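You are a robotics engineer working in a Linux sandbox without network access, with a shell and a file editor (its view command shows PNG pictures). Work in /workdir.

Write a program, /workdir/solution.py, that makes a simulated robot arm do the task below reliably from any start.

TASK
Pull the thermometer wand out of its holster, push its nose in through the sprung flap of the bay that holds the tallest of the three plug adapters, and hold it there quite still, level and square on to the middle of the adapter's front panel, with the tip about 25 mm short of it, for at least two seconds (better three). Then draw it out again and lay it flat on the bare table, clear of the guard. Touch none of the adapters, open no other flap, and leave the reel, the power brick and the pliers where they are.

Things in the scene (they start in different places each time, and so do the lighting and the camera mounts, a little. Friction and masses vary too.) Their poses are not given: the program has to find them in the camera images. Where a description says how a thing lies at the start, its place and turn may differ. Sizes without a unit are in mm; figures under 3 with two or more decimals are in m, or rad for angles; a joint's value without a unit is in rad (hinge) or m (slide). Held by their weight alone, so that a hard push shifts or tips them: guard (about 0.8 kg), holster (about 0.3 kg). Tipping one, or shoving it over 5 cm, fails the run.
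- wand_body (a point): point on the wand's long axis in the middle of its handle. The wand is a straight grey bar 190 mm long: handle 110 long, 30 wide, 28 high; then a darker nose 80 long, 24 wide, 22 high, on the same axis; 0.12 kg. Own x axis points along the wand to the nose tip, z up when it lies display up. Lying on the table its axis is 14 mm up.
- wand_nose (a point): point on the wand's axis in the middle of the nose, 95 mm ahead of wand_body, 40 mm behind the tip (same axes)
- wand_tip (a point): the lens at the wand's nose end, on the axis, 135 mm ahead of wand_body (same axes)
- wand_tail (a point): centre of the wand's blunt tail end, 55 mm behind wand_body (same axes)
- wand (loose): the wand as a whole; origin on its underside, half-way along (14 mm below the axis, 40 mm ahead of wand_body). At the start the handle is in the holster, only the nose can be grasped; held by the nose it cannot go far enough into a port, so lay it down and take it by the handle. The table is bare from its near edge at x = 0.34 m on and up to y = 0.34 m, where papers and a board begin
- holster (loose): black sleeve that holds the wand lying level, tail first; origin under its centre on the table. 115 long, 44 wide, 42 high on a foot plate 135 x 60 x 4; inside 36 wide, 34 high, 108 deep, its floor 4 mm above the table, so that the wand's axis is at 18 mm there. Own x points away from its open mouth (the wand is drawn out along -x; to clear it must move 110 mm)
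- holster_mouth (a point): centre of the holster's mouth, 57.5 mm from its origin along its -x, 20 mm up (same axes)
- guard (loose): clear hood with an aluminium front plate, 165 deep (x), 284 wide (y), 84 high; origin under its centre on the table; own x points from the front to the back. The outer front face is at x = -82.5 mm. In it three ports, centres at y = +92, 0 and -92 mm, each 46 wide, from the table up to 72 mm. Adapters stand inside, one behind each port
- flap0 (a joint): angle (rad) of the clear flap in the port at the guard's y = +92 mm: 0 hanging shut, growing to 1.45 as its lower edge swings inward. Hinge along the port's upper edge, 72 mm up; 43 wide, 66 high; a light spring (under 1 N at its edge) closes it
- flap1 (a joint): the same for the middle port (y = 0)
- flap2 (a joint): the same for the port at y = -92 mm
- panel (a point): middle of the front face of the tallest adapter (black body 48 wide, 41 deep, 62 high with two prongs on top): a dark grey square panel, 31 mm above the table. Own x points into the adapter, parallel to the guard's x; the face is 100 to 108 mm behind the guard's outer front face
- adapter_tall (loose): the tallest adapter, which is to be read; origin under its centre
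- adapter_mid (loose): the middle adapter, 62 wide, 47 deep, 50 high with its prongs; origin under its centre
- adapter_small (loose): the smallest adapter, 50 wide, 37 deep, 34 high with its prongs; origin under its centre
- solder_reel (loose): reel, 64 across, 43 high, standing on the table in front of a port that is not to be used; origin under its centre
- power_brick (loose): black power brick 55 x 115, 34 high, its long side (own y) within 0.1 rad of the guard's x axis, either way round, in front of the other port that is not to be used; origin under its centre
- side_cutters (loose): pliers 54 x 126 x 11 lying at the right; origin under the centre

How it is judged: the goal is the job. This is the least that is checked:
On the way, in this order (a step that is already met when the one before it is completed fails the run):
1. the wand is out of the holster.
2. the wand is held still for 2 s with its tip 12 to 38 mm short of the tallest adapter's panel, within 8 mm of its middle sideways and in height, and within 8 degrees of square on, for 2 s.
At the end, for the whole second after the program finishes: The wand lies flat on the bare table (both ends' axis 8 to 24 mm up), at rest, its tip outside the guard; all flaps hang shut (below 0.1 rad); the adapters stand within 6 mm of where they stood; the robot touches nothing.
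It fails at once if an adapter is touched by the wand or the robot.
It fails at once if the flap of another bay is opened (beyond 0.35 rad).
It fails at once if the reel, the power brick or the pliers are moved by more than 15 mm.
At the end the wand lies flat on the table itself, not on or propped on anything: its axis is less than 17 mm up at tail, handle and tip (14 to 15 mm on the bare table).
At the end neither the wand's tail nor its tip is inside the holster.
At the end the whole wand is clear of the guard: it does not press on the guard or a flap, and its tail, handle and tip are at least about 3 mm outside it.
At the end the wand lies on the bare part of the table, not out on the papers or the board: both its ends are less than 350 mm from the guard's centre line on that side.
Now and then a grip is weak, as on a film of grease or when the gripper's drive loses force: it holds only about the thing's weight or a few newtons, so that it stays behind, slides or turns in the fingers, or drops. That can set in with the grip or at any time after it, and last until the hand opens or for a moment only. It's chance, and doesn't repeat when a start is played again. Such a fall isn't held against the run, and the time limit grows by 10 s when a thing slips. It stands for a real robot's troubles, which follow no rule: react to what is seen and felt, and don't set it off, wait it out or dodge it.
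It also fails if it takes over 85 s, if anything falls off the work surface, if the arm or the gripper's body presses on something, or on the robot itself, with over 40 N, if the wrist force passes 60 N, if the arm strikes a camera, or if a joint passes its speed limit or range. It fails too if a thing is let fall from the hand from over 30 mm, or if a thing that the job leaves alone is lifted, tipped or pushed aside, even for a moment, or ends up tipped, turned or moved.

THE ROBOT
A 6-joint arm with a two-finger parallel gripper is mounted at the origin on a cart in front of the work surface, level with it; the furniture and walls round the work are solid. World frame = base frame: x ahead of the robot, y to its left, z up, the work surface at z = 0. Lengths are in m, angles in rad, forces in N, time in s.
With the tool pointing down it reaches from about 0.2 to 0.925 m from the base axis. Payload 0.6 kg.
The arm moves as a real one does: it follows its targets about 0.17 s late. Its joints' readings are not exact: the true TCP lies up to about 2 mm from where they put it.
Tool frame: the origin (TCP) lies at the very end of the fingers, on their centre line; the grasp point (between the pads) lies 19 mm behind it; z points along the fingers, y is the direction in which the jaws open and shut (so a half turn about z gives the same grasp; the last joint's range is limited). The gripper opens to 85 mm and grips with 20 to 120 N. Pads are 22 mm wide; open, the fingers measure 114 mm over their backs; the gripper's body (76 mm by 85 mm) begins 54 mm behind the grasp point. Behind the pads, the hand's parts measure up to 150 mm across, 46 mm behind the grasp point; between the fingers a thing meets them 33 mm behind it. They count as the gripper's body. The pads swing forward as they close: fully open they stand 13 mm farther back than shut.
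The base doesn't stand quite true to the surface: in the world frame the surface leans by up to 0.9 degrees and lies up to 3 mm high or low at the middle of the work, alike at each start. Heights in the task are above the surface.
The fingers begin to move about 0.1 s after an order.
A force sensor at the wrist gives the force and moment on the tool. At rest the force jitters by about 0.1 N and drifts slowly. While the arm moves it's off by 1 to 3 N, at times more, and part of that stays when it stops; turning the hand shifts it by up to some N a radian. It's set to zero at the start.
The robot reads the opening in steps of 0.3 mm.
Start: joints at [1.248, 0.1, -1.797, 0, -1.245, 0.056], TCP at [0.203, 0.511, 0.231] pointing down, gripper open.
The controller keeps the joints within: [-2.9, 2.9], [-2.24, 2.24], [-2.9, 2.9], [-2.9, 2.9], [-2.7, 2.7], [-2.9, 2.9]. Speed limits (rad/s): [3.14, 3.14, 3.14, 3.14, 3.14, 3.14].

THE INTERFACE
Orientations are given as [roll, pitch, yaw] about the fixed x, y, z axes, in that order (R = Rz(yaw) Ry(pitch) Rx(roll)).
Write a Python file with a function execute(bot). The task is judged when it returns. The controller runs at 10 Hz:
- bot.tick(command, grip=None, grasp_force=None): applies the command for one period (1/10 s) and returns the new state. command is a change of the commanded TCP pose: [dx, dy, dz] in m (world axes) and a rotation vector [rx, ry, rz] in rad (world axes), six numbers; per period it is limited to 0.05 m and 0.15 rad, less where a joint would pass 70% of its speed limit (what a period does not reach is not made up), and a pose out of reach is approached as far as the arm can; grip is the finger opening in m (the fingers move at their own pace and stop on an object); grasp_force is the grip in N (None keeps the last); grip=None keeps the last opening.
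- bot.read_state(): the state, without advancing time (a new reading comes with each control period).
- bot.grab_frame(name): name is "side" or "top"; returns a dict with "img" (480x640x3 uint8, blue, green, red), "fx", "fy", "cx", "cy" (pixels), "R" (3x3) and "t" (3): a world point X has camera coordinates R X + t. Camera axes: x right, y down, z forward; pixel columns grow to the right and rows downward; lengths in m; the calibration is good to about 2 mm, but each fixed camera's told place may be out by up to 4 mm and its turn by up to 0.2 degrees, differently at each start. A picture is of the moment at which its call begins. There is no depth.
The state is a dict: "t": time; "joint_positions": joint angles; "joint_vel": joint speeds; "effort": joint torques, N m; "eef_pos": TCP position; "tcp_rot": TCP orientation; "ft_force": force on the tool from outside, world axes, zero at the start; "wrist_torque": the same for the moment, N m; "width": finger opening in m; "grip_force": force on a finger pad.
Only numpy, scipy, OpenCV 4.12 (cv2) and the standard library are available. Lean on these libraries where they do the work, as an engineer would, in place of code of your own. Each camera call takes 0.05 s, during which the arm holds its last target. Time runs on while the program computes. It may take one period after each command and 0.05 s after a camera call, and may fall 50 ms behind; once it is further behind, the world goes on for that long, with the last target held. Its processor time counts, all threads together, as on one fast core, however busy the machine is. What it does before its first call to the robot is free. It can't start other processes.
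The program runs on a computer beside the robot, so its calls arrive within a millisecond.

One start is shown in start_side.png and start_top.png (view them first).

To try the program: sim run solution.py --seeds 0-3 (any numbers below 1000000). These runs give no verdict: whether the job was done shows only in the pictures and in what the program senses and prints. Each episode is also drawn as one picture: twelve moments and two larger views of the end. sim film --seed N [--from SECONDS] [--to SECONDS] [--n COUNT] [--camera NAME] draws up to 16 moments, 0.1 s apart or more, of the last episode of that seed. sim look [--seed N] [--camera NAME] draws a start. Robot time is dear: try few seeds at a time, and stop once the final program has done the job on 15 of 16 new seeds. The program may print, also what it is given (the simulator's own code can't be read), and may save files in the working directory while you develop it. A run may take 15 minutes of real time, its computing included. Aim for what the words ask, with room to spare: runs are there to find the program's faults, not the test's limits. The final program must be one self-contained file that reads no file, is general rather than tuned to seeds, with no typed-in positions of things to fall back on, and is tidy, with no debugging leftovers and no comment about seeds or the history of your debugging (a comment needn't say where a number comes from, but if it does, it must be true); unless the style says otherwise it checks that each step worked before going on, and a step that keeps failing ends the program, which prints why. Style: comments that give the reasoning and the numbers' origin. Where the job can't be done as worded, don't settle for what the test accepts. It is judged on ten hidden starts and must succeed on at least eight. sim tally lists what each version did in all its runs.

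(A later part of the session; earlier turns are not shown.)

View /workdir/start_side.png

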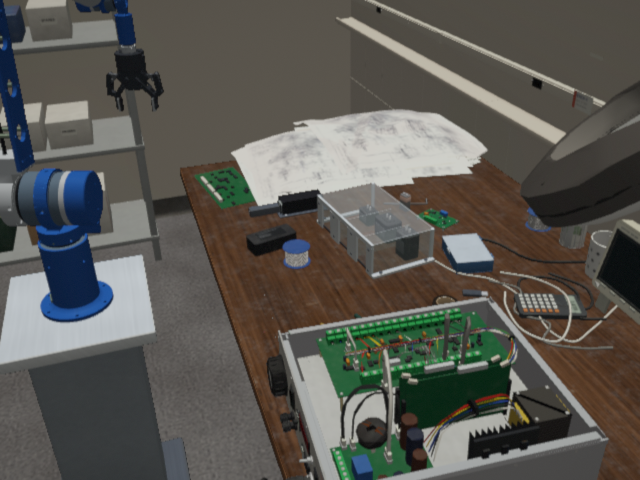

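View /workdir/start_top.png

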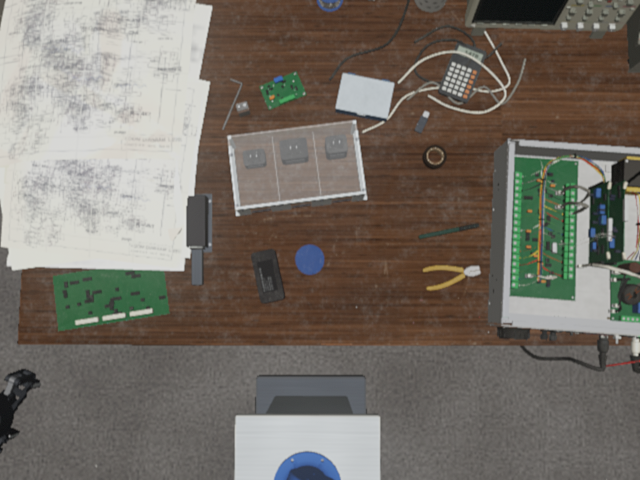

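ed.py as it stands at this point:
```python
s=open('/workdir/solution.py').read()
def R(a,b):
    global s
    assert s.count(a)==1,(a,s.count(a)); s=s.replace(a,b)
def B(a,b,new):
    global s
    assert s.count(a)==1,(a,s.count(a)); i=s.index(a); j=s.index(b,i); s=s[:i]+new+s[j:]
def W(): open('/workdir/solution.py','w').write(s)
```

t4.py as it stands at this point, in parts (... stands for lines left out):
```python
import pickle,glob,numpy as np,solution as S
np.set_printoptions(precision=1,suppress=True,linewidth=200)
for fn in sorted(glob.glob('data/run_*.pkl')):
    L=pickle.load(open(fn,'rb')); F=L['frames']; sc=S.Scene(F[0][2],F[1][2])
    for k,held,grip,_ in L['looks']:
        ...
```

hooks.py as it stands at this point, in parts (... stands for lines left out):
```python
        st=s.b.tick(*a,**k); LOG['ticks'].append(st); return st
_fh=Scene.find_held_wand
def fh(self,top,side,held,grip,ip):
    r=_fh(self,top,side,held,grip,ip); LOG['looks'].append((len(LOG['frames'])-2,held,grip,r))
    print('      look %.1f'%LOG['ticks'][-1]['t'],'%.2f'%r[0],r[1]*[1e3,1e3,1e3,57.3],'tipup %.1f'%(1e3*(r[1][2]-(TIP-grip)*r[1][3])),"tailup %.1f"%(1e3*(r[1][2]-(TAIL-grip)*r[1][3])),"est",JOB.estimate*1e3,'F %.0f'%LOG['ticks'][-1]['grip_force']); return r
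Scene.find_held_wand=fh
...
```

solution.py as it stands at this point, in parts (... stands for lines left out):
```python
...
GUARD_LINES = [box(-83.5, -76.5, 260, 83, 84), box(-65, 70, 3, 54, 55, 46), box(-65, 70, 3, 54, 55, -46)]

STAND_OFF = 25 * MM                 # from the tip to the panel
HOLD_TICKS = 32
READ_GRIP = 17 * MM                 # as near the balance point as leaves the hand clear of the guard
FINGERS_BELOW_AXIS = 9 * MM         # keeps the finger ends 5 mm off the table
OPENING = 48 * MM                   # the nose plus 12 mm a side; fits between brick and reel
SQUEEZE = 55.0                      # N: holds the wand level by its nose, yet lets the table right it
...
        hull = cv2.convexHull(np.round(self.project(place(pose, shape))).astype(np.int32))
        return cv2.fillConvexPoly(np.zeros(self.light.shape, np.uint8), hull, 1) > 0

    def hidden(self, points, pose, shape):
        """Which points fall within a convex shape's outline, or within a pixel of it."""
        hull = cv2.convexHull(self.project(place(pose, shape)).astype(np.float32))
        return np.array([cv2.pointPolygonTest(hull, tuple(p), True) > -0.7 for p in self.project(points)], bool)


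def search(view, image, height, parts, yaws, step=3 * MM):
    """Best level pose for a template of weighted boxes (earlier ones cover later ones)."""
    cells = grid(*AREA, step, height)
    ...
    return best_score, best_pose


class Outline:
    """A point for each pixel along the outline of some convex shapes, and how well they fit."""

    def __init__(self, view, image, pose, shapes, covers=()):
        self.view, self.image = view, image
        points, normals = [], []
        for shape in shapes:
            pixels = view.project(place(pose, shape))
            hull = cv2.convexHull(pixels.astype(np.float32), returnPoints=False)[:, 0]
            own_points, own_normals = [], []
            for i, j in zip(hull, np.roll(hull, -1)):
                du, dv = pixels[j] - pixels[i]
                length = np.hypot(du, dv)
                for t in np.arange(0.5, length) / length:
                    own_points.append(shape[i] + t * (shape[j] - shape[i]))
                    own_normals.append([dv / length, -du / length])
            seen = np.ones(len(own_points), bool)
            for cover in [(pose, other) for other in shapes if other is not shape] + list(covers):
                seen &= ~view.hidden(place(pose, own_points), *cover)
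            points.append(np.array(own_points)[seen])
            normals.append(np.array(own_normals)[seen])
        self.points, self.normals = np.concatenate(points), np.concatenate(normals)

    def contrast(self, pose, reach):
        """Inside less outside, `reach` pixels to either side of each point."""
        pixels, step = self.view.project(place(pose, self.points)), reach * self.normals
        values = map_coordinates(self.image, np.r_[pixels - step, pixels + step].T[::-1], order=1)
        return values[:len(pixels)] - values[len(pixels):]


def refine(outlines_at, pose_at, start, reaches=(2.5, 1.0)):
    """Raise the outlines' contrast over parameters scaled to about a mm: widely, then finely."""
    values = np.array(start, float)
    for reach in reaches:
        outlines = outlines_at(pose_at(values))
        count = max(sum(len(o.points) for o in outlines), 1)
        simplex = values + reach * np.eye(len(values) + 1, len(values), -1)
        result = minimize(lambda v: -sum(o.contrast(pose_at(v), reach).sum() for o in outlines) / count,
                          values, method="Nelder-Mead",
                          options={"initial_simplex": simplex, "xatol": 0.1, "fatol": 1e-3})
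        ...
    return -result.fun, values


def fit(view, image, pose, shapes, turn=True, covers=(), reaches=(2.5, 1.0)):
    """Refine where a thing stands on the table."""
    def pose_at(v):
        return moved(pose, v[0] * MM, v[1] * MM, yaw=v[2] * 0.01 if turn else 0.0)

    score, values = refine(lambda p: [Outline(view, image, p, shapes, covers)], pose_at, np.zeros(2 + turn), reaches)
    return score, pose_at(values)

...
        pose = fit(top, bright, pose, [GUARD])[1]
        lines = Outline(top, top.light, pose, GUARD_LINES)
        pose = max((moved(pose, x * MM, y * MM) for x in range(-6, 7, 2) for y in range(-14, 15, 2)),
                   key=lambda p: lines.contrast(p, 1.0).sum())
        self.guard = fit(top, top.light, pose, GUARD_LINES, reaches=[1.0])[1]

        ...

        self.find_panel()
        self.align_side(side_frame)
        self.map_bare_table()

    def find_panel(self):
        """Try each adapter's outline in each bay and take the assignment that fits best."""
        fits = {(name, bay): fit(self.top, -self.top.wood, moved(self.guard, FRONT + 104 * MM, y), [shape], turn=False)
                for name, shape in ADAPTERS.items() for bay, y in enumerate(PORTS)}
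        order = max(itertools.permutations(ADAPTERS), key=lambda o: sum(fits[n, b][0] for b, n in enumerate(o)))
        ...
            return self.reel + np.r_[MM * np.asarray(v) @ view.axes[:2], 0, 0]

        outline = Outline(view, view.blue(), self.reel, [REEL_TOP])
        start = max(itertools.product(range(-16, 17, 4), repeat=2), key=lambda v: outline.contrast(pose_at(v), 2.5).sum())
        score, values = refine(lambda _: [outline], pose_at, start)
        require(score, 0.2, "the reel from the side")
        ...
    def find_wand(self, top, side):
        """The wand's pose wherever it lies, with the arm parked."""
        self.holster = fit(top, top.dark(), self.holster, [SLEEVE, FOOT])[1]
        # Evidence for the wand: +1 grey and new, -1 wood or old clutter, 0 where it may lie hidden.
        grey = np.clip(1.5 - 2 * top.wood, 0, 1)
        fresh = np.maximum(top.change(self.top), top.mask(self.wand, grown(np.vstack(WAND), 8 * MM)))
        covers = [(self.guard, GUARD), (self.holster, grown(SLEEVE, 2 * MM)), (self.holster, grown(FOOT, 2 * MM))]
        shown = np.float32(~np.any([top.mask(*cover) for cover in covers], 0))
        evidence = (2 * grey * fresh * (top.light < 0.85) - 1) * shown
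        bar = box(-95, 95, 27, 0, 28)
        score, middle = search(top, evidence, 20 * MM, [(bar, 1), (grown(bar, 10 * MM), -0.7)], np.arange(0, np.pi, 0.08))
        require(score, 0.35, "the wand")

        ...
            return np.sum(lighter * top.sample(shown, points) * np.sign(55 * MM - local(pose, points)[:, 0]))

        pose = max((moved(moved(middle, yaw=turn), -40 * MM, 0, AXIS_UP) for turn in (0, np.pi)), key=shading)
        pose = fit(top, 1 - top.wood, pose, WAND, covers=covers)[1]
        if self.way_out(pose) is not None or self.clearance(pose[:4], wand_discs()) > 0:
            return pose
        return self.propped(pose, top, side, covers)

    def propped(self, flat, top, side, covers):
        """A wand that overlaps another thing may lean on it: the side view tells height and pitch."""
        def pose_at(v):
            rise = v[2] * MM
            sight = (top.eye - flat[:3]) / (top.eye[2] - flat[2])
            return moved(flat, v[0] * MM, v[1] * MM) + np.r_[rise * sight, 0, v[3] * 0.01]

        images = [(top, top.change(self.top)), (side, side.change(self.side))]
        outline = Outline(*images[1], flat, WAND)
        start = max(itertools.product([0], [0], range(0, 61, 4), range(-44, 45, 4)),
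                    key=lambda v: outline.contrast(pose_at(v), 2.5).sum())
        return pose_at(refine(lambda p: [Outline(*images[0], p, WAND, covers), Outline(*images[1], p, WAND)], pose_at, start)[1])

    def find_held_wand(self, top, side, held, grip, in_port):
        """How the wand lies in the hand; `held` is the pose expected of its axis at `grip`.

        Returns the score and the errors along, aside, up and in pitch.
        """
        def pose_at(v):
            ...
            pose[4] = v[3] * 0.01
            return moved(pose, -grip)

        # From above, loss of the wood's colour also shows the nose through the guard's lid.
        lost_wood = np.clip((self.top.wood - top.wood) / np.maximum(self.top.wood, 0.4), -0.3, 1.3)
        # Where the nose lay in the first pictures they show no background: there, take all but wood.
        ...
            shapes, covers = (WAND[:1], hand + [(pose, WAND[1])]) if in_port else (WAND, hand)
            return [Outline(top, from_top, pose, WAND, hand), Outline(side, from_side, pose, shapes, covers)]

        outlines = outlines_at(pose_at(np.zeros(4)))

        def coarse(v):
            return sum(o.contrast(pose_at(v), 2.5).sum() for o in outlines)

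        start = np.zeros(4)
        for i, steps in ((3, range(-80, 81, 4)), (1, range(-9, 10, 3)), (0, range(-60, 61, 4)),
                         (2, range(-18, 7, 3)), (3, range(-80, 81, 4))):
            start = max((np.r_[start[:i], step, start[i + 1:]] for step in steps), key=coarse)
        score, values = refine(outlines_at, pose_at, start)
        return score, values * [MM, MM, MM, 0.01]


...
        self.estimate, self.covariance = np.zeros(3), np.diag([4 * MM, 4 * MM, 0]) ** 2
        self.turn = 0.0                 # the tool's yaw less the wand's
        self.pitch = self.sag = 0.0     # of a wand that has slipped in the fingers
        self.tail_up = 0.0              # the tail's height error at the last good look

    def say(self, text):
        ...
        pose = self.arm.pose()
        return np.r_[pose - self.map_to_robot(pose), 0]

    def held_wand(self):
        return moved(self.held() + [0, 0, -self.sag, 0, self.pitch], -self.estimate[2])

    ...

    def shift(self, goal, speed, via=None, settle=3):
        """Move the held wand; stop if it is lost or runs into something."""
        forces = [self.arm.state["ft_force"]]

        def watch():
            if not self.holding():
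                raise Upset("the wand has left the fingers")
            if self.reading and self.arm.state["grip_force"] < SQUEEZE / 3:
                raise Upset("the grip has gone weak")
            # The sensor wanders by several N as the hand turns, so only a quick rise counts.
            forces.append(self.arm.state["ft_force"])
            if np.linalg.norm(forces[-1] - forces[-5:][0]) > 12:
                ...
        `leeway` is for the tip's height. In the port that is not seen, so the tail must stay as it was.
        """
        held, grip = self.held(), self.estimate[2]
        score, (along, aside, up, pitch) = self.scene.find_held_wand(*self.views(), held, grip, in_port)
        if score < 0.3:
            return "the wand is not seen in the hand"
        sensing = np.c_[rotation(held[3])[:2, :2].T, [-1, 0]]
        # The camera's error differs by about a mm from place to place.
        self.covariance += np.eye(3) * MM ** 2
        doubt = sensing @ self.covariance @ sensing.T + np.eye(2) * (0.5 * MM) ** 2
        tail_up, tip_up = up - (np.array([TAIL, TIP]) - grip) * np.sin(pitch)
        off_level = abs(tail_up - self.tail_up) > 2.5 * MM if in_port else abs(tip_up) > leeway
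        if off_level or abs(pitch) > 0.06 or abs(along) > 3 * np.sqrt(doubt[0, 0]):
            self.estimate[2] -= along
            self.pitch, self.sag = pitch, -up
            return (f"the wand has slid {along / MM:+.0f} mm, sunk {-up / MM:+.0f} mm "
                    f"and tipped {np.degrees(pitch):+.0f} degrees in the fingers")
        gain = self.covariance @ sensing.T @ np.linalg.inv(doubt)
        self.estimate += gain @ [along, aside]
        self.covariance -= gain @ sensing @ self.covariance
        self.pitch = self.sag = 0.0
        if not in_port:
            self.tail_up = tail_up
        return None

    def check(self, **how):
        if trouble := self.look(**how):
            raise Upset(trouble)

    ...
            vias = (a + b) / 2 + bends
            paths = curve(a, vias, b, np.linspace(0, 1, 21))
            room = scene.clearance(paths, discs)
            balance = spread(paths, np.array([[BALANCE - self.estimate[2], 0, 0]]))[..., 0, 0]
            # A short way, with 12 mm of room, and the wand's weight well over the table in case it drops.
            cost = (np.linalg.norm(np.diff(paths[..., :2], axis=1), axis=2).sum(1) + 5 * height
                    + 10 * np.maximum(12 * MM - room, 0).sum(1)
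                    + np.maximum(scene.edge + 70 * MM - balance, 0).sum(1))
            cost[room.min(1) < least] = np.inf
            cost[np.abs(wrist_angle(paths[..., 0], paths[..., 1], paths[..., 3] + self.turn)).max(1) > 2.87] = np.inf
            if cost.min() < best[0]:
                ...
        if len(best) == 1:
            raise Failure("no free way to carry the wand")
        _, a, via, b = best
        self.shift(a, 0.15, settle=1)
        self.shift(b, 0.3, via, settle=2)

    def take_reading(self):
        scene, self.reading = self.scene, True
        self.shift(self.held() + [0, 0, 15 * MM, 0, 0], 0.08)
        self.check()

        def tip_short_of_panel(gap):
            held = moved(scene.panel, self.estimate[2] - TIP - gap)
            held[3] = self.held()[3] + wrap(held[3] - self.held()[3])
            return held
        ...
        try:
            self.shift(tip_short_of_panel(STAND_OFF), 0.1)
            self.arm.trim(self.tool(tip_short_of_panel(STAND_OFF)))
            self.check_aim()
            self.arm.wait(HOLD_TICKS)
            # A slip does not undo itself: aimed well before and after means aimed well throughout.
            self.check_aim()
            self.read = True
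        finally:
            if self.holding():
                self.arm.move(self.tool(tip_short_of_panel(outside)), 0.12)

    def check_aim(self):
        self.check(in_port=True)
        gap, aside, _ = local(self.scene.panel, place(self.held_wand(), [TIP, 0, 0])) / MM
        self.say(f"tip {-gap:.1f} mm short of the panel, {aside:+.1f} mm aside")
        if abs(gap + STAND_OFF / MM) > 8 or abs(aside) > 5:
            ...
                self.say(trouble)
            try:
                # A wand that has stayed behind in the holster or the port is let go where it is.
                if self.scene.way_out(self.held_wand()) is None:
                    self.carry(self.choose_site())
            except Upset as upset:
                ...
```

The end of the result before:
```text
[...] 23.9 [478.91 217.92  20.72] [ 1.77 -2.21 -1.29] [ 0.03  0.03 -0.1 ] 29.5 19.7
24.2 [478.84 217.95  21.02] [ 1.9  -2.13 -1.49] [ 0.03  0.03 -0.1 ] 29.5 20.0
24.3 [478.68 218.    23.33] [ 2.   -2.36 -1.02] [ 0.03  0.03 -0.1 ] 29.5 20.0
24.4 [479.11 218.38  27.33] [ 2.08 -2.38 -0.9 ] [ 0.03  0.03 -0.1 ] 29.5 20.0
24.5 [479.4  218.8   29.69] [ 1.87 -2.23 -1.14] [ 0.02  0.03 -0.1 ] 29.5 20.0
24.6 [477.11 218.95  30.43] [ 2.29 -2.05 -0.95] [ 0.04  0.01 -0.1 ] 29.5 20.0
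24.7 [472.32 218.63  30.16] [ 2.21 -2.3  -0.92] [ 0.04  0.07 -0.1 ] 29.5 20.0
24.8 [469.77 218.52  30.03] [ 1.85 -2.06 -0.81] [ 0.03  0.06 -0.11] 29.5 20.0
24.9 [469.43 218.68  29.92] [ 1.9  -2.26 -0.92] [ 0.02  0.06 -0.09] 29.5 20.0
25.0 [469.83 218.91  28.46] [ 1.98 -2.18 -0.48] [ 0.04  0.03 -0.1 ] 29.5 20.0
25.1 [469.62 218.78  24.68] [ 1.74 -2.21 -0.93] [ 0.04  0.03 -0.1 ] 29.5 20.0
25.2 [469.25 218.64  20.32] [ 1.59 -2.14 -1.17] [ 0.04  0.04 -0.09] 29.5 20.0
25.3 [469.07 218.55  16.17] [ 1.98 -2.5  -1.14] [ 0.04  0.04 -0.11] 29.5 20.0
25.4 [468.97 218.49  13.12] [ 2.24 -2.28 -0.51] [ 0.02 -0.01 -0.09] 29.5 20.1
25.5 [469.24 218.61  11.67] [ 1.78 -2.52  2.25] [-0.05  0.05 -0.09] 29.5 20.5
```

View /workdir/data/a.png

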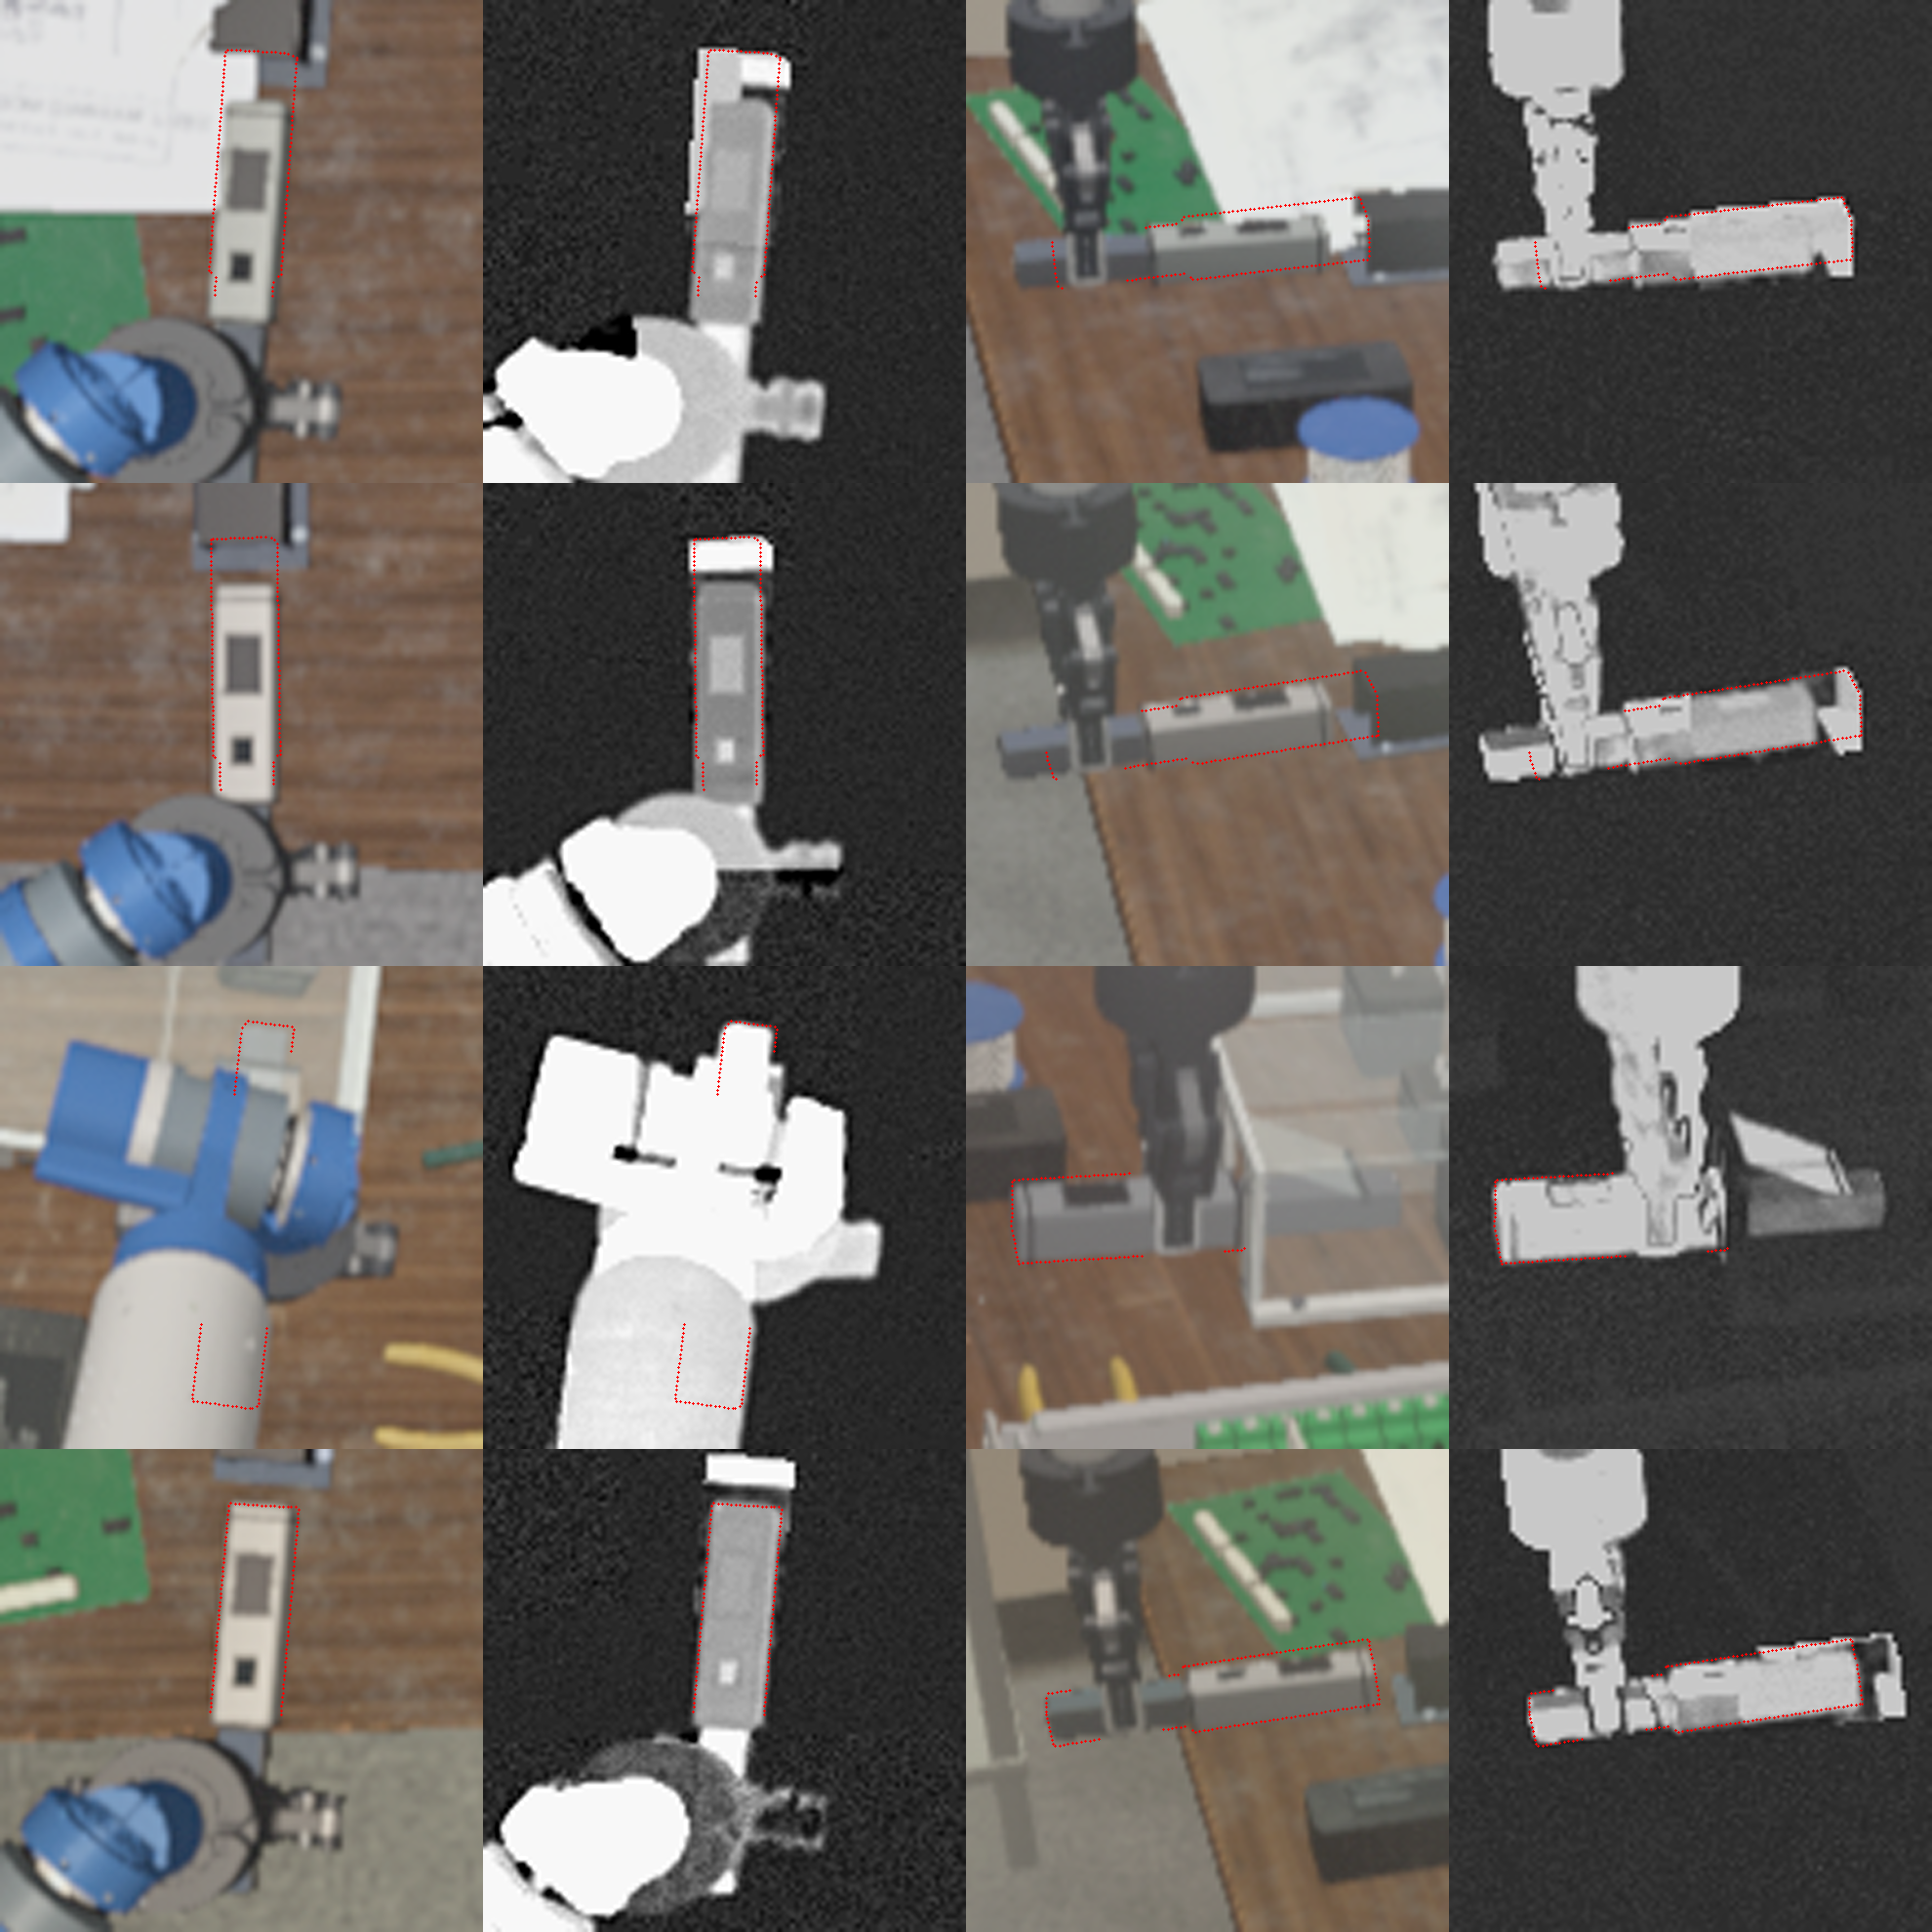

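```bash
cd /workdir; cat > e2.py <<'E'
import ed; from ed import R,B,W
B('    def hidden(self','def search(','''    def covered(self, image, covers):
        """The image, made unknown (NaN) where any of the placed shapes covers it."""
        return np.where(np.any([self.mask(*cover) for cover in covers], 0), np.float32(np.nan), image)

    def paint_out(self, pose, shape):
        """Fill a thing in from its surroundings, so that `change` will show it too."""
        self.raw = np.float32(cv2.inpaint(np.uint8(self.raw), np.uint8(self.mask(pose, shape)), 3, cv2.INPAINT_TELEA))


''')
B('class Outline:','def refine(','''class Outline:
    """A point for each pixel along the outline of some convex shapes, and how well they fit."""

    def __init__(self, view, image, pose, shapes):
        self.view, self.image = view, image
        corners = [np.float32(view.project(place(pose, shape))) for shape in shapes]
        points, normals = [], []
        for shape, pixels in zip(shapes, corners):
            others = [cv2.convexHull(other) for other in corners if other is not pixels]
            hull = cv2.convexHull(pixels, returnPoints=False)[:, 0]
            for i, j in zip(hull, np.roll(hull, -1)):
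                edge = np.float64(pixels[j] - pixels[i])
                length = np.hypot(*edge)
                for t in np.arange(0.5, length) / length:
                    if all(cv2.pointPolygonTest(other, tuple(pixels[i] + t * edge), True) < -0.7 for other in others):
                        points.append(shape[i] + t * (shape[j] - shape[i]))
                        normals.append([edge[1] / length, -edge[0] / length])
        self.points, self.normals = np.array(points), np.array(normals)

    def contrasts(self, pose, reach):
        """Inside less outside, `reach` pixels to either side of each point that is not covered."""
        pixels, step = self.view.project(place(pose, self.points)), reach * self.normals
        values = map_coordinates(self.image, np.r_[pixels - step, pixels + step].T[::-1], order=1)
        contrasts = values[:len(pixels)] - values[len(pixels):]
        return contrasts[np.isfinite(contrasts)]

    def contrast(self, pose, reach):
        return self.contrasts(pose, reach).sum()


''')
R('sum(len(o.points) for o in outlines)','sum(len(o.contrasts(pose_at(values), reach)) for o in outlines)')
s=ed.s
ed.s=s.replace(', reach).sum() for o',', reach) for o').replace(', 1.0).sum())',', 1.0))').replace(', 2.5).sum())',', 2.5))').replace(', 2.5).sum() for',', 2.5) for')
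R('turn=True, covers=(), reaches','turn=True, reaches')
R('Outline(view, image, p, shapes, covers)','Outline(view, image, p, shapes)')
R('''        self.map_bare_table()

''','''        self.map_bare_table()
        for view in (self.top, self.side):
            view.paint_out(self.holster, grown(HOLSTERED_NOSE, 6 * MM))

''')
B('''        # Evidence for the wand''','''        bar = box(-95''','''        floor = np.zeros(5), box(0, self.edge / MM, 2000, 0, 0)
        change = top.covered(top.change(self.top), [(self.guard, GUARD), floor] + self.holster_covers())
        shown = np.float32(np.isfinite(change))
''')
R('search(top, evidence, 20 * MM, [(bar, 1), (grown(bar, 10 * MM), -0.7)], np.arange(0, np.pi, 0.08))',
  '''search(top, np.nan_to_num(2 * change - 1), 20 * MM,
                               [(bar, 1), (grown(bar, 10 * MM), -0.7)], np.arange(0, np.pi, 0.08))''')
B('''        pose = fit(top, 1 - top.wood''','''        """A wand that overlaps''','''        pose = fit(top, change, pose, WAND)[1]
        if self.way_out(pose) is not None or self.clearance(pose[:4], wand_discs()) > 0:
            return pose
        return self.propped(pose, top, change, side)

    def holster_covers(self):
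        return [(self.holster, grown(SLEEVE, 3 * MM)), (self.holster, grown(FOOT, 3 * MM))]

    def propped(self, flat, top, top_change, side):
''')
R('images = [(top, top.change(self.top)), (side','images = [(top, top_change), (side')
R('''        return pose_at(refine(lambda p: [Outline(*images[0], p, WAND, covers), Outline(*images[1], p, WAND)], pose_at, start)[1])''',
'''        return pose_at(refine(lambda p: [Outline(*image, p, WAND) for image in images], pose_at, start)[1])''')
B('''        # From above, loss of''','''        outlines = outlines_at(pose_at(np.zeros(4)))''','''        hand = [(held, box(-14, 14, 60, -10, 45)), (held, box(-22, 22, 130, 42, 70)),
                (held, box(-40, 40, 80, 66, 170)), (held, box(-30, 30, 60, 170, 340))]
        if in_port:
            # Through the lid, the nose differs from the flap by hiding the wood's colour wholly.
            # From the side, the front plate and the flap confuse it, so only the handle counts.
            from_top = np.clip((self.top.wood - top.wood) / np.maximum(self.top.wood, 0.4), -0.3, 1.3)
            from_side = side.covered(side.change(self.side), [(pose_at(np.zeros(4)), box(50, 170, 50, -40, 40))])
        else:
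            from_top, from_side = top.change(self.top), side.change(self.side)
        images = [(top, top.covered(from_top, hand + self.holster_covers())), (side, side.covered(from_side, hand))]

        def outlines_at(pose):
            return [Outline(*image, pose, WAND) for image in images]

''')
R('''                         (2, range(-18, 7, 3)), (3, range(-80, 81, 4))):
            start = max((np.r_[start[:i], step, start[i + 1:]] for step in steps), key=coarse)
''','''                         (2, range(-18, 7, 3)), (3, range(-80, 81, 4))):
            start = max((np.r_[start[:i], step, start[i + 1:]] for step in steps), key=coarse)
''')
R('''            return sum(o.contrast(pose_at(v), 2.5) for o in outlines)
''','''            """The outlines' contrast, less a little for straying from what is expected."""
            return sum(o.contrast(pose_at(v), 2.5) for o in outlines) - 0.1 * np.abs(v).sum()
''')
R('''        Returns the score and the errors along, aside, up and in pitch.''','''        Returns the score, the errors (along, aside, up, pitch) and the wand's pose.''')
R('return score, values * [MM, MM, MM, 0.01]','return score, values * [MM, MM, MM, 0.01], pose_at(values)')
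B('    def held_wand(self)','    def views','')
R('''        self.tail_up = 0.0 ''','''        self.seen = self.scene.wand     # the wand at the last look
        self.tail_up = 0.0 ''')
R('''        score, (along, aside, up, pitch) = self.scene.find_held_wand(*self.views(), held, grip, in_port)
        if score < 0.3:
''','''        score, (along, aside, up, pitch), self.seen = self.scene.find_held_wand(*self.views(), held, grip, in_port)
        if score < 0.3:
            self.seen = moved(held, -grip)
''')
R('> 2.5 * MM if in_port','> 3.5 * MM if in_port')
R('''        gain = self.covariance @ sensing.T @ np.linalg.inv(doubt)
        self.estimate += gain @ [along, aside]
        self.covariance -= gain @ sensing @ self.covariance
        self.pitch = self.sag = 0.0
        if not in_port:
            self.tail_up = tail_up
''','''        if not in_port:
            gain = self.covariance @ sensing.T @ np.linalg.inv(doubt)
            self.estimate += gain @ [along, aside]
            self.covariance -= gain @ sensing @ self.covariance
            self.pitch, self.sag, self.tail_up = 0.0, 0.0, tail_up
''')
R('place(self.held_wand(), [TIP','place(self.seen, [TIP')
R('way_out(self.held_wand())','way_out(self.seen)')
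R('''        forces = [self.arm.state["ft_force"]]
''','''        forces, squeeze = [self.arm.state["ft_force"]], self.arm.state["grip_force"]
''')
R('''            if self.reading and self.arm.state["grip_force"] < SQUEEZE / 3:
                raise Upset("the grip has gone weak")
''','''            # A sound grip's force is steady to 1 N. A weak one still serves to drag the wand along.
            now = self.arm.state["grip_force"]
            if self.reading and (now < 0.7 * SQUEEZE or abs(now - squeeze) > 3):
                raise Upset(f"the grip has faltered ({now:.0f} N)")
''')
B('''            balance = spread(paths''','''            cost[room.min(1)''','''            points = spread(paths, np.array([[a - self.estimate[2], 0, 0] for a in (TAIL, BALANCE, TIP)]))
            strides = np.linalg.norm(np.diff(points, axis=1), axis=-1).max(-1)
            # A short way, with 15 mm of room, and the wand's weight well over the table in case it drops.
            risk = np.maximum(15 * MM - room, 0) / MM + np.maximum(scene.edge + 70 * MM - points[..., 1, 0], 0) / (15 * MM)
            cost = (strides * (1 + risk[:, 1:])).sum(1) + 5 * height + 0.05 * np.abs(bends[:, 3])
''')
R('''        self.shift(a, 0.15, settle=1)
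        self.shift(b, 0.3, via, settle=2)
''','''        self.shift(a, 0.15, settle=1)
        if self.pitch and a[2] > LOW + drop:
            # Lifted off what it leant on, a loose wand tips further, and would sweep things along.
            before = abs(self.pitch)
            self.arm.wait(2)
            self.look()
            if abs(self.pitch) > before + 0.06:
                return self.carry(goal)
        self.shift(b, 0.3, via, settle=2)
''')
R('''            self.check_aim()
            self.read = True
        finally:
            if self.holding():
                self.arm.move(self.tool(tip_short_of_panel(outside)), 0.12)
''','''            self.check_aim()
        finally:
            if self.holding():
                self.arm.move(self.tool(tip_short_of_panel(outside)), 0.12)
        # Out here the tip's height is seen well. If it has dipped, it may have done so in the hold:
        # read again, unless the time is too short for that.
        if self.arm.state["t"] < LAST_RETRY:
            self.check(leeway=6 * MM)
        self.read = True
''')
R('''HOLD_TICKS = 32
''','''HOLD_TICKS = 32
LAST_RETRY = 60.0                   # s; laying down, reading anew and laying down take about 25 of the 85
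''')
W()
E
python3 e2.py; sed -i 's/r=_fh(self,top,side,held,grip,ip); LOG/r=_fh(self,top,side,held,grip,ip); LOG/' hooks.py
cat > t4.py <<'E'
import pickle,glob,numpy as np,solution as S,time
np.set_printoptions(precision=1,suppress=True,linewidth=200)
r0=S.require
def rq(s,l,w):
    if w=='the wand': print('   %s %.2f'%(w,s),end='')
    r0(s,l,w)
S.require=rq
for fn in sorted(glob.glob('data/run_*.pkl')):
    L=pickle.load(open(fn,'rb')); F=L['frames']; print(fn,end=' '); sc=S.Scene(F[0][2],F[1][2]); lk={l[0]:l for l in L['looks']}
    for k in range(0,len(F),2):
        vs=S.View(F[k][2],sc.top),S.View(F[k+1][2],sc.side); t=time.process_time()
        if k not in lk:
            print(' found',sc.find_wand(*vs)*[1e3,1e3,1e3,57.3,57.3],sc.wand*[1e3,1e3,1e3,57.3,57.3] if k==0 else '','%.2f'%(time.process_time()-t)); continue
        _,held,grip,old=lk[k]
        d=S.local(sc.port,S.place(held,[S.TIP-grip,0,0]))
        s,v,_=sc.find_held_wand(*vs,held,grip,d[0]>.03)
        print('  ','IN ' if d[0]>.03 else '   ','%.2f'%s,v*[1e3,1e3,1e3,57.3],'tail %.1f tip %.1f'%(1e3*(v[2]-(S.TAIL-grip)*v[3]),1e3*(v[2]-(S.TIP-grip)*v[3])),'   old',old[1]*[1e3,1e3,1e3,57.3],'%.2f'%(time.process_time()-t))
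E
OMP_NUM_THREADS=1 python3 t4.py
```

```text
data/run_358516776.pkl adapters from the left: small, mid, tall; panel 104.6 mm in, -0.6 mm aside
   the wand 0.54 found [590.6 256.3  14.  176.2   0. ] [591.5 255.5  18.  176.1   0. ] 0.21
       0.60 [ 1.1  1.7 -3.2 -0.4] tail -4.2 tip -2.8    old [-23.2   1.9  -2.5   2.2] 0.08
   the wand 1.17 found [464.  263.   14.  176.1   0. ]  0.18
       0.68 [ 0.7  1.8 -1.5 -0.5] tail -2.1 tip -0.5    old [-0.4  0.9 -1.9 -0.2] 0.05
       0.60 [-4.9 -0.8  0.9  0.7] tail 1.9 tip -0.6    old [-4.7 -0.8  0.9  0.8] 0.06
   IN  0.50 [0.8 0.1 1.1 0.4] tail 1.7 tip 0.2    old [-0.1  0.   1.5  0. ] 0.05
   IN  0.50 [-0.3 -0.2  1.1  0.9] tail 2.4 tip -0.7    old [-0.2 -0.1  1.7  0. ] 0.06
       0.59 [-0.1 -0.1  1.1  0.9] tail 2.2 tip -0.7    old [-0.3 -0.1  0.9  0.8] 0.05
   the wand 1.24 found [ 422.  -129.2   14.   356.     0. ]  0.16
data/run_378073500.pkl adapters from the left: tall, mid, small; panel 107.8 mm in, +2.2 mm aside
   the wand 0.54 found [518.8 186.9  14.  182.3   0. ] [521.  186.9  18.  182.5   0. ] 0.17
       0.61 [ 2.7 -0.5 -1.8 -0.5] tail -3.0 tip -1.4    old [-23.1  -0.   -3.    0.8] 0.05
   the wand 0.77 found [393.8 182.9  14.  182.3   0. ]  0.17
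       0.60 [ 4.  -0.6  0.3  0.4] tail 0.8 tip -0.6    old [ 2.2 -2.  -0.7  0.3] 0.06
       0.66 [ 8.4 -1.7 -1.3  2.9] tail 2.2 tip -7.3    old [ 7.9 -1.9 -1.2  2.9] 0.06
       0.66 [ 0.8 -1.6 -0.9  2.9] tail 2.2 tip -7.2    old [ 0.2 -1.9 -0.7  2.9] 0.06
   the wand 1.27 found [433.2  52.6  14.    3.7   0. ]  0.17
       0.68 [-0.3 -1.   0.4  0.2] tail 0.7 tip -0.0    old [-0.5 -1.3  0.6  0.2] 0.05
       0.66 [ 0.  -0.3  0.3  1.4] tail 2.0 tip -2.6    old [-0.4 -0.4  0.4  1.4] 0.05
   IN  0.56 [ 0.4 -0.2 -1.8  6.4] tail 6.4 tip -14.9    old [ 0.4 -0.2 -4.1  9.1] 0.06
       0.64 [-0.1  0.2 -4.   8.3] tail 6.5 tip -20.9    old [-1.   0.  -3.4  8.5] 0.05
   the wand 1.25 found [436.1  53.8  14.    3.6   0. ]  0.16
       0.67 [0.3 0.6 0.3 0.1] tail 0.5 tip 0.1    old [-0.2  0.4  0.4  0.2] 0.06
       0.65 [ 0.2 -0.2  0.6  0.1] tail 0.8 tip 0.3    old [-0.3 -0.4  0.7  0.1] 0.06
   IN  0.61 [ 0.7 -0.4  3.6 -1.6] tail 1.6 tip 6.9    old [ 1.1 -0.5  1.7  0.3] 0.05
   IN  0.61 [0.4 0.1 0.9 0.6] tail 1.7 tip -0.4    old [ 0.1  0.1  1.8 -0.3] 0.05
       0.66 [-0.9  0.4  0.6  0.2] tail 0.8 tip 0.3    old [-1.1  0.2  0.7  0.1] 0.05
   the wand 1.25 found [434.7  53.4  14.    4.    0. ]  0.16
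data/run_488968659.pkl adapters from the left: small, tall, mid; panel 102.7 mm in, -0.3 mm aside
   the wand 0.54 found [486.3 241.4  14.  174.4   0. ] [488.8 242.   18.  174.8   0. ] 0.16
       0.58 [ 1.5  0.9 -4.5  0.3] tail -3.6 tip -4.8    old [ 1.5  2.1 -4.5  2.3] 0.07
   the wand 1.26 found [450.7 154.9  14.  150.3   0. ]  0.16
       0.40 [ 0.5  0.6 -1.5  0.2] tail -1.2 tip -2.1    old [ 0.2  0.4 -1.4 -0.2] 0.06
       0.64 [ 1.3 -1.2  0.8  1.2] tail 2.3 tip -1.7    old [ 0.6 -1.3  0.8  1.1] 0.06
   IN  0.59 [ 1.  -0.3  0.3  1.5] tail 2.2 tip -2.9    old [ 0.6 -0.2  2.3 -0.8] 0.06
   IN  0.59 [-0.1  0.3  1.6 -0.2] tail 1.4 tip 1.9    old [ 0.   0.2  2.4 -0.9] 0.06
       0.65 [-0.6 -0.1  0.9  1.2] tail 2.4 tip -1.5    old [-0.4 -0.1  0.8  1.2] 0.06
   the wand 1.27 found [386.3  14.6  14.  338.5   0. ]  0.17
data/run_535101522.pkl adapters from the left: small, tall, mid; panel 106.9 mm in, -2.3 mm aside
   the wand 0.52 found [564.1 155.1  14.  182.2   0. ] [565.3 153.3  18.  181.4   0. ] 0.22
       0.68 [ 2.  -0.1 -2.8  0.1] tail -2.5 tip -2.9    old [ 1.1  0.4 -2.6  0.1] 0.10
   the wand 1.24 found [461.5 111.4  14.  156.3   0. ]  0.24
       0.52 [-0.8  0.5  0.5  0.6] tail 1.2 tip -0.8    old [-0.5  0.5  0.4  0.6] 0.10
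       0.65 [ 0.5 -0.5  1.7  1. ] tail 2.9 tip -0.4    old [ 0.9 -0.3  1.2  0.8] 0.08
   IN  0.61 [ 0.2 -0.3  1.9  0.7] tail 2.8 tip 0.6    old [ 0.4 -0.4  2.4  0.3] 0.09
   IN  0.62 [-0.3  0.2  1.9  0.6] tail 2.7 tip 0.6    old [-0.1  0.2  2.5 -0. ] 0.05
       0.66 [-0.5 -0.   1.4  0.8] tail 2.4 tip -0.3    old [-0.4  0.1  1.3  0.9] 0.06
   the wand 1.26 found [399.2 -53.6  14.  358.4   0. ]  0.17
data/run_566613501.pkl adapters from the left: mid, small, tall; panel 106.8 mm in, -2.4 mm aside
   the wand 0.53 found [540.4 242.2  14.  190.1   0. ] [539.6 245.5  18.  191.8   0. ] 0.18
       0.55 [ 0.2  0.7 -2.7 -0.1] tail -2.9 tip -2.7    old [ 2.   0.4 -2.4 -0.3] 0.05
   the wand 1.28 found [459.9 157.6  14.  165.9   0. ]  0.22
       0.58 [-0.2  2.1  0.4  1. ] tail 1.7 tip -1.6    old [-0.1  1.5 -0.4 -0.1] 0.10
       0.61 [-5.4 -0.3  1.6  0.7] tail 2.5 tip 0.3    old [-5.6 -0.3  1.7  0.6] 0.07
   IN  0.51 [ 1.1 -1.9  0.9  2.9] tail 4.8 tip -4.8    old [ 0.8 -2.2  3.3  1.1] 0.07
   IN  0.51 [ 0.  -0.3  2.2  2.1] tail 4.9 tip -1.9    old [-0.  -0.5  3.2  1.4] 0.06
       0.59 [-0.6  1.8  1.9  0.7] tail 2.8 tip 0.5    old [-0.7  1.8  1.8  0.6] 0.06
   the wand 1.33 found [ 384.  -156.    14.   326.8    0. ]  0.17
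       0.55 [0.7 0.3 2.  0. ] tail 2.0 tip 2.0    old [0.6 0.3 1.9 0. ] 0.05
       0.62 [-0.1  0.4  1.6  0. ] tail 1.6 tip 1.5    old [-0.2  0.4  1.6 -0. ] 0.06
   IN  0.50 [ 1.  -0.6  2.1  0.6] tail 2.9 tip 0.9    old [ 0.9 -0.4  2.6 -0.2] 0.06
   IN  0.50 [0.1 0.1 2.  0.4] tail 2.5 tip 1.2    old [-0.1  0.4  2.9 -0.9] 0.06
       0.62 [-0.6  0.1  1.5 -0.1] tail 1.5 tip 1.7    old [-0.7  0.   1.6 -0.1] 0.06
   the wand 1.32 found [ 383.1 -160.8   14.   327.2    0. ]  0.16
data/run_833130532.pkl adapters from the left: small, tall, mid; panel 105.3 mm in, +2.8 mm aside
   the wand 0.56 found [629.7 216.3  14.  185.1   0. ] [630.  216.5  18.  185.2   0. ] 0.17
       0.59 [ 3.5  0.3 -0.5  0.6] tail 1.0 tip -0.9    old [ 2.4 -0.  -0.8 -1.4] 0.07
   the wand 1.27 found [494.2 217.3  14.  178.3   0. ]  0.16
       0.61 [-0.4 -1.5 -3.4  7.4] tail 5.8 tip -18.6    old [-0.1 -2.1 -3.1  7.9] 0.07
       0.60 [-0.4 -1.4 -3.8  7.3] tail 5.4 tip -18.8    old [-0.  -1.7 -3.   7.8] 0.06
   the wand 1.24 found [485.2 219.9  14.  177.8   0. ]  0.16
       0.59 [ 0.6 -1.6 -0.1  0.4] tail 0.3 tip -0.8    old [ 1.2 -1.7 -0.2  0.4] 0.06
       0.59 [-1.1 -0.3  1.6  0.9] tail 2.7 tip -0.3    old [-1.1 -0.   1.4  0.9] 0.05
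   IN  0.57 [ 0.4 -0.5  2.6 -0.4] tail 2.1 tip 3.4    old [ 0.8 -0.6  2.9 -0.6] 0.05
   IN  0.57 [-0.4  0.1  2.2  0.4] tail 2.7 tip 1.5    old [-0.3 -0.1  2.9 -0.6] 0.06
       0.58 [-0.3  0.3  1.5  0.9] tail 2.7 tip -0.4    old [-0.1  0.5  1.5  0.9] 0.05
   the wand 1.29 found [412.2 -37.   14.  340.6   0. ]  0.16
```

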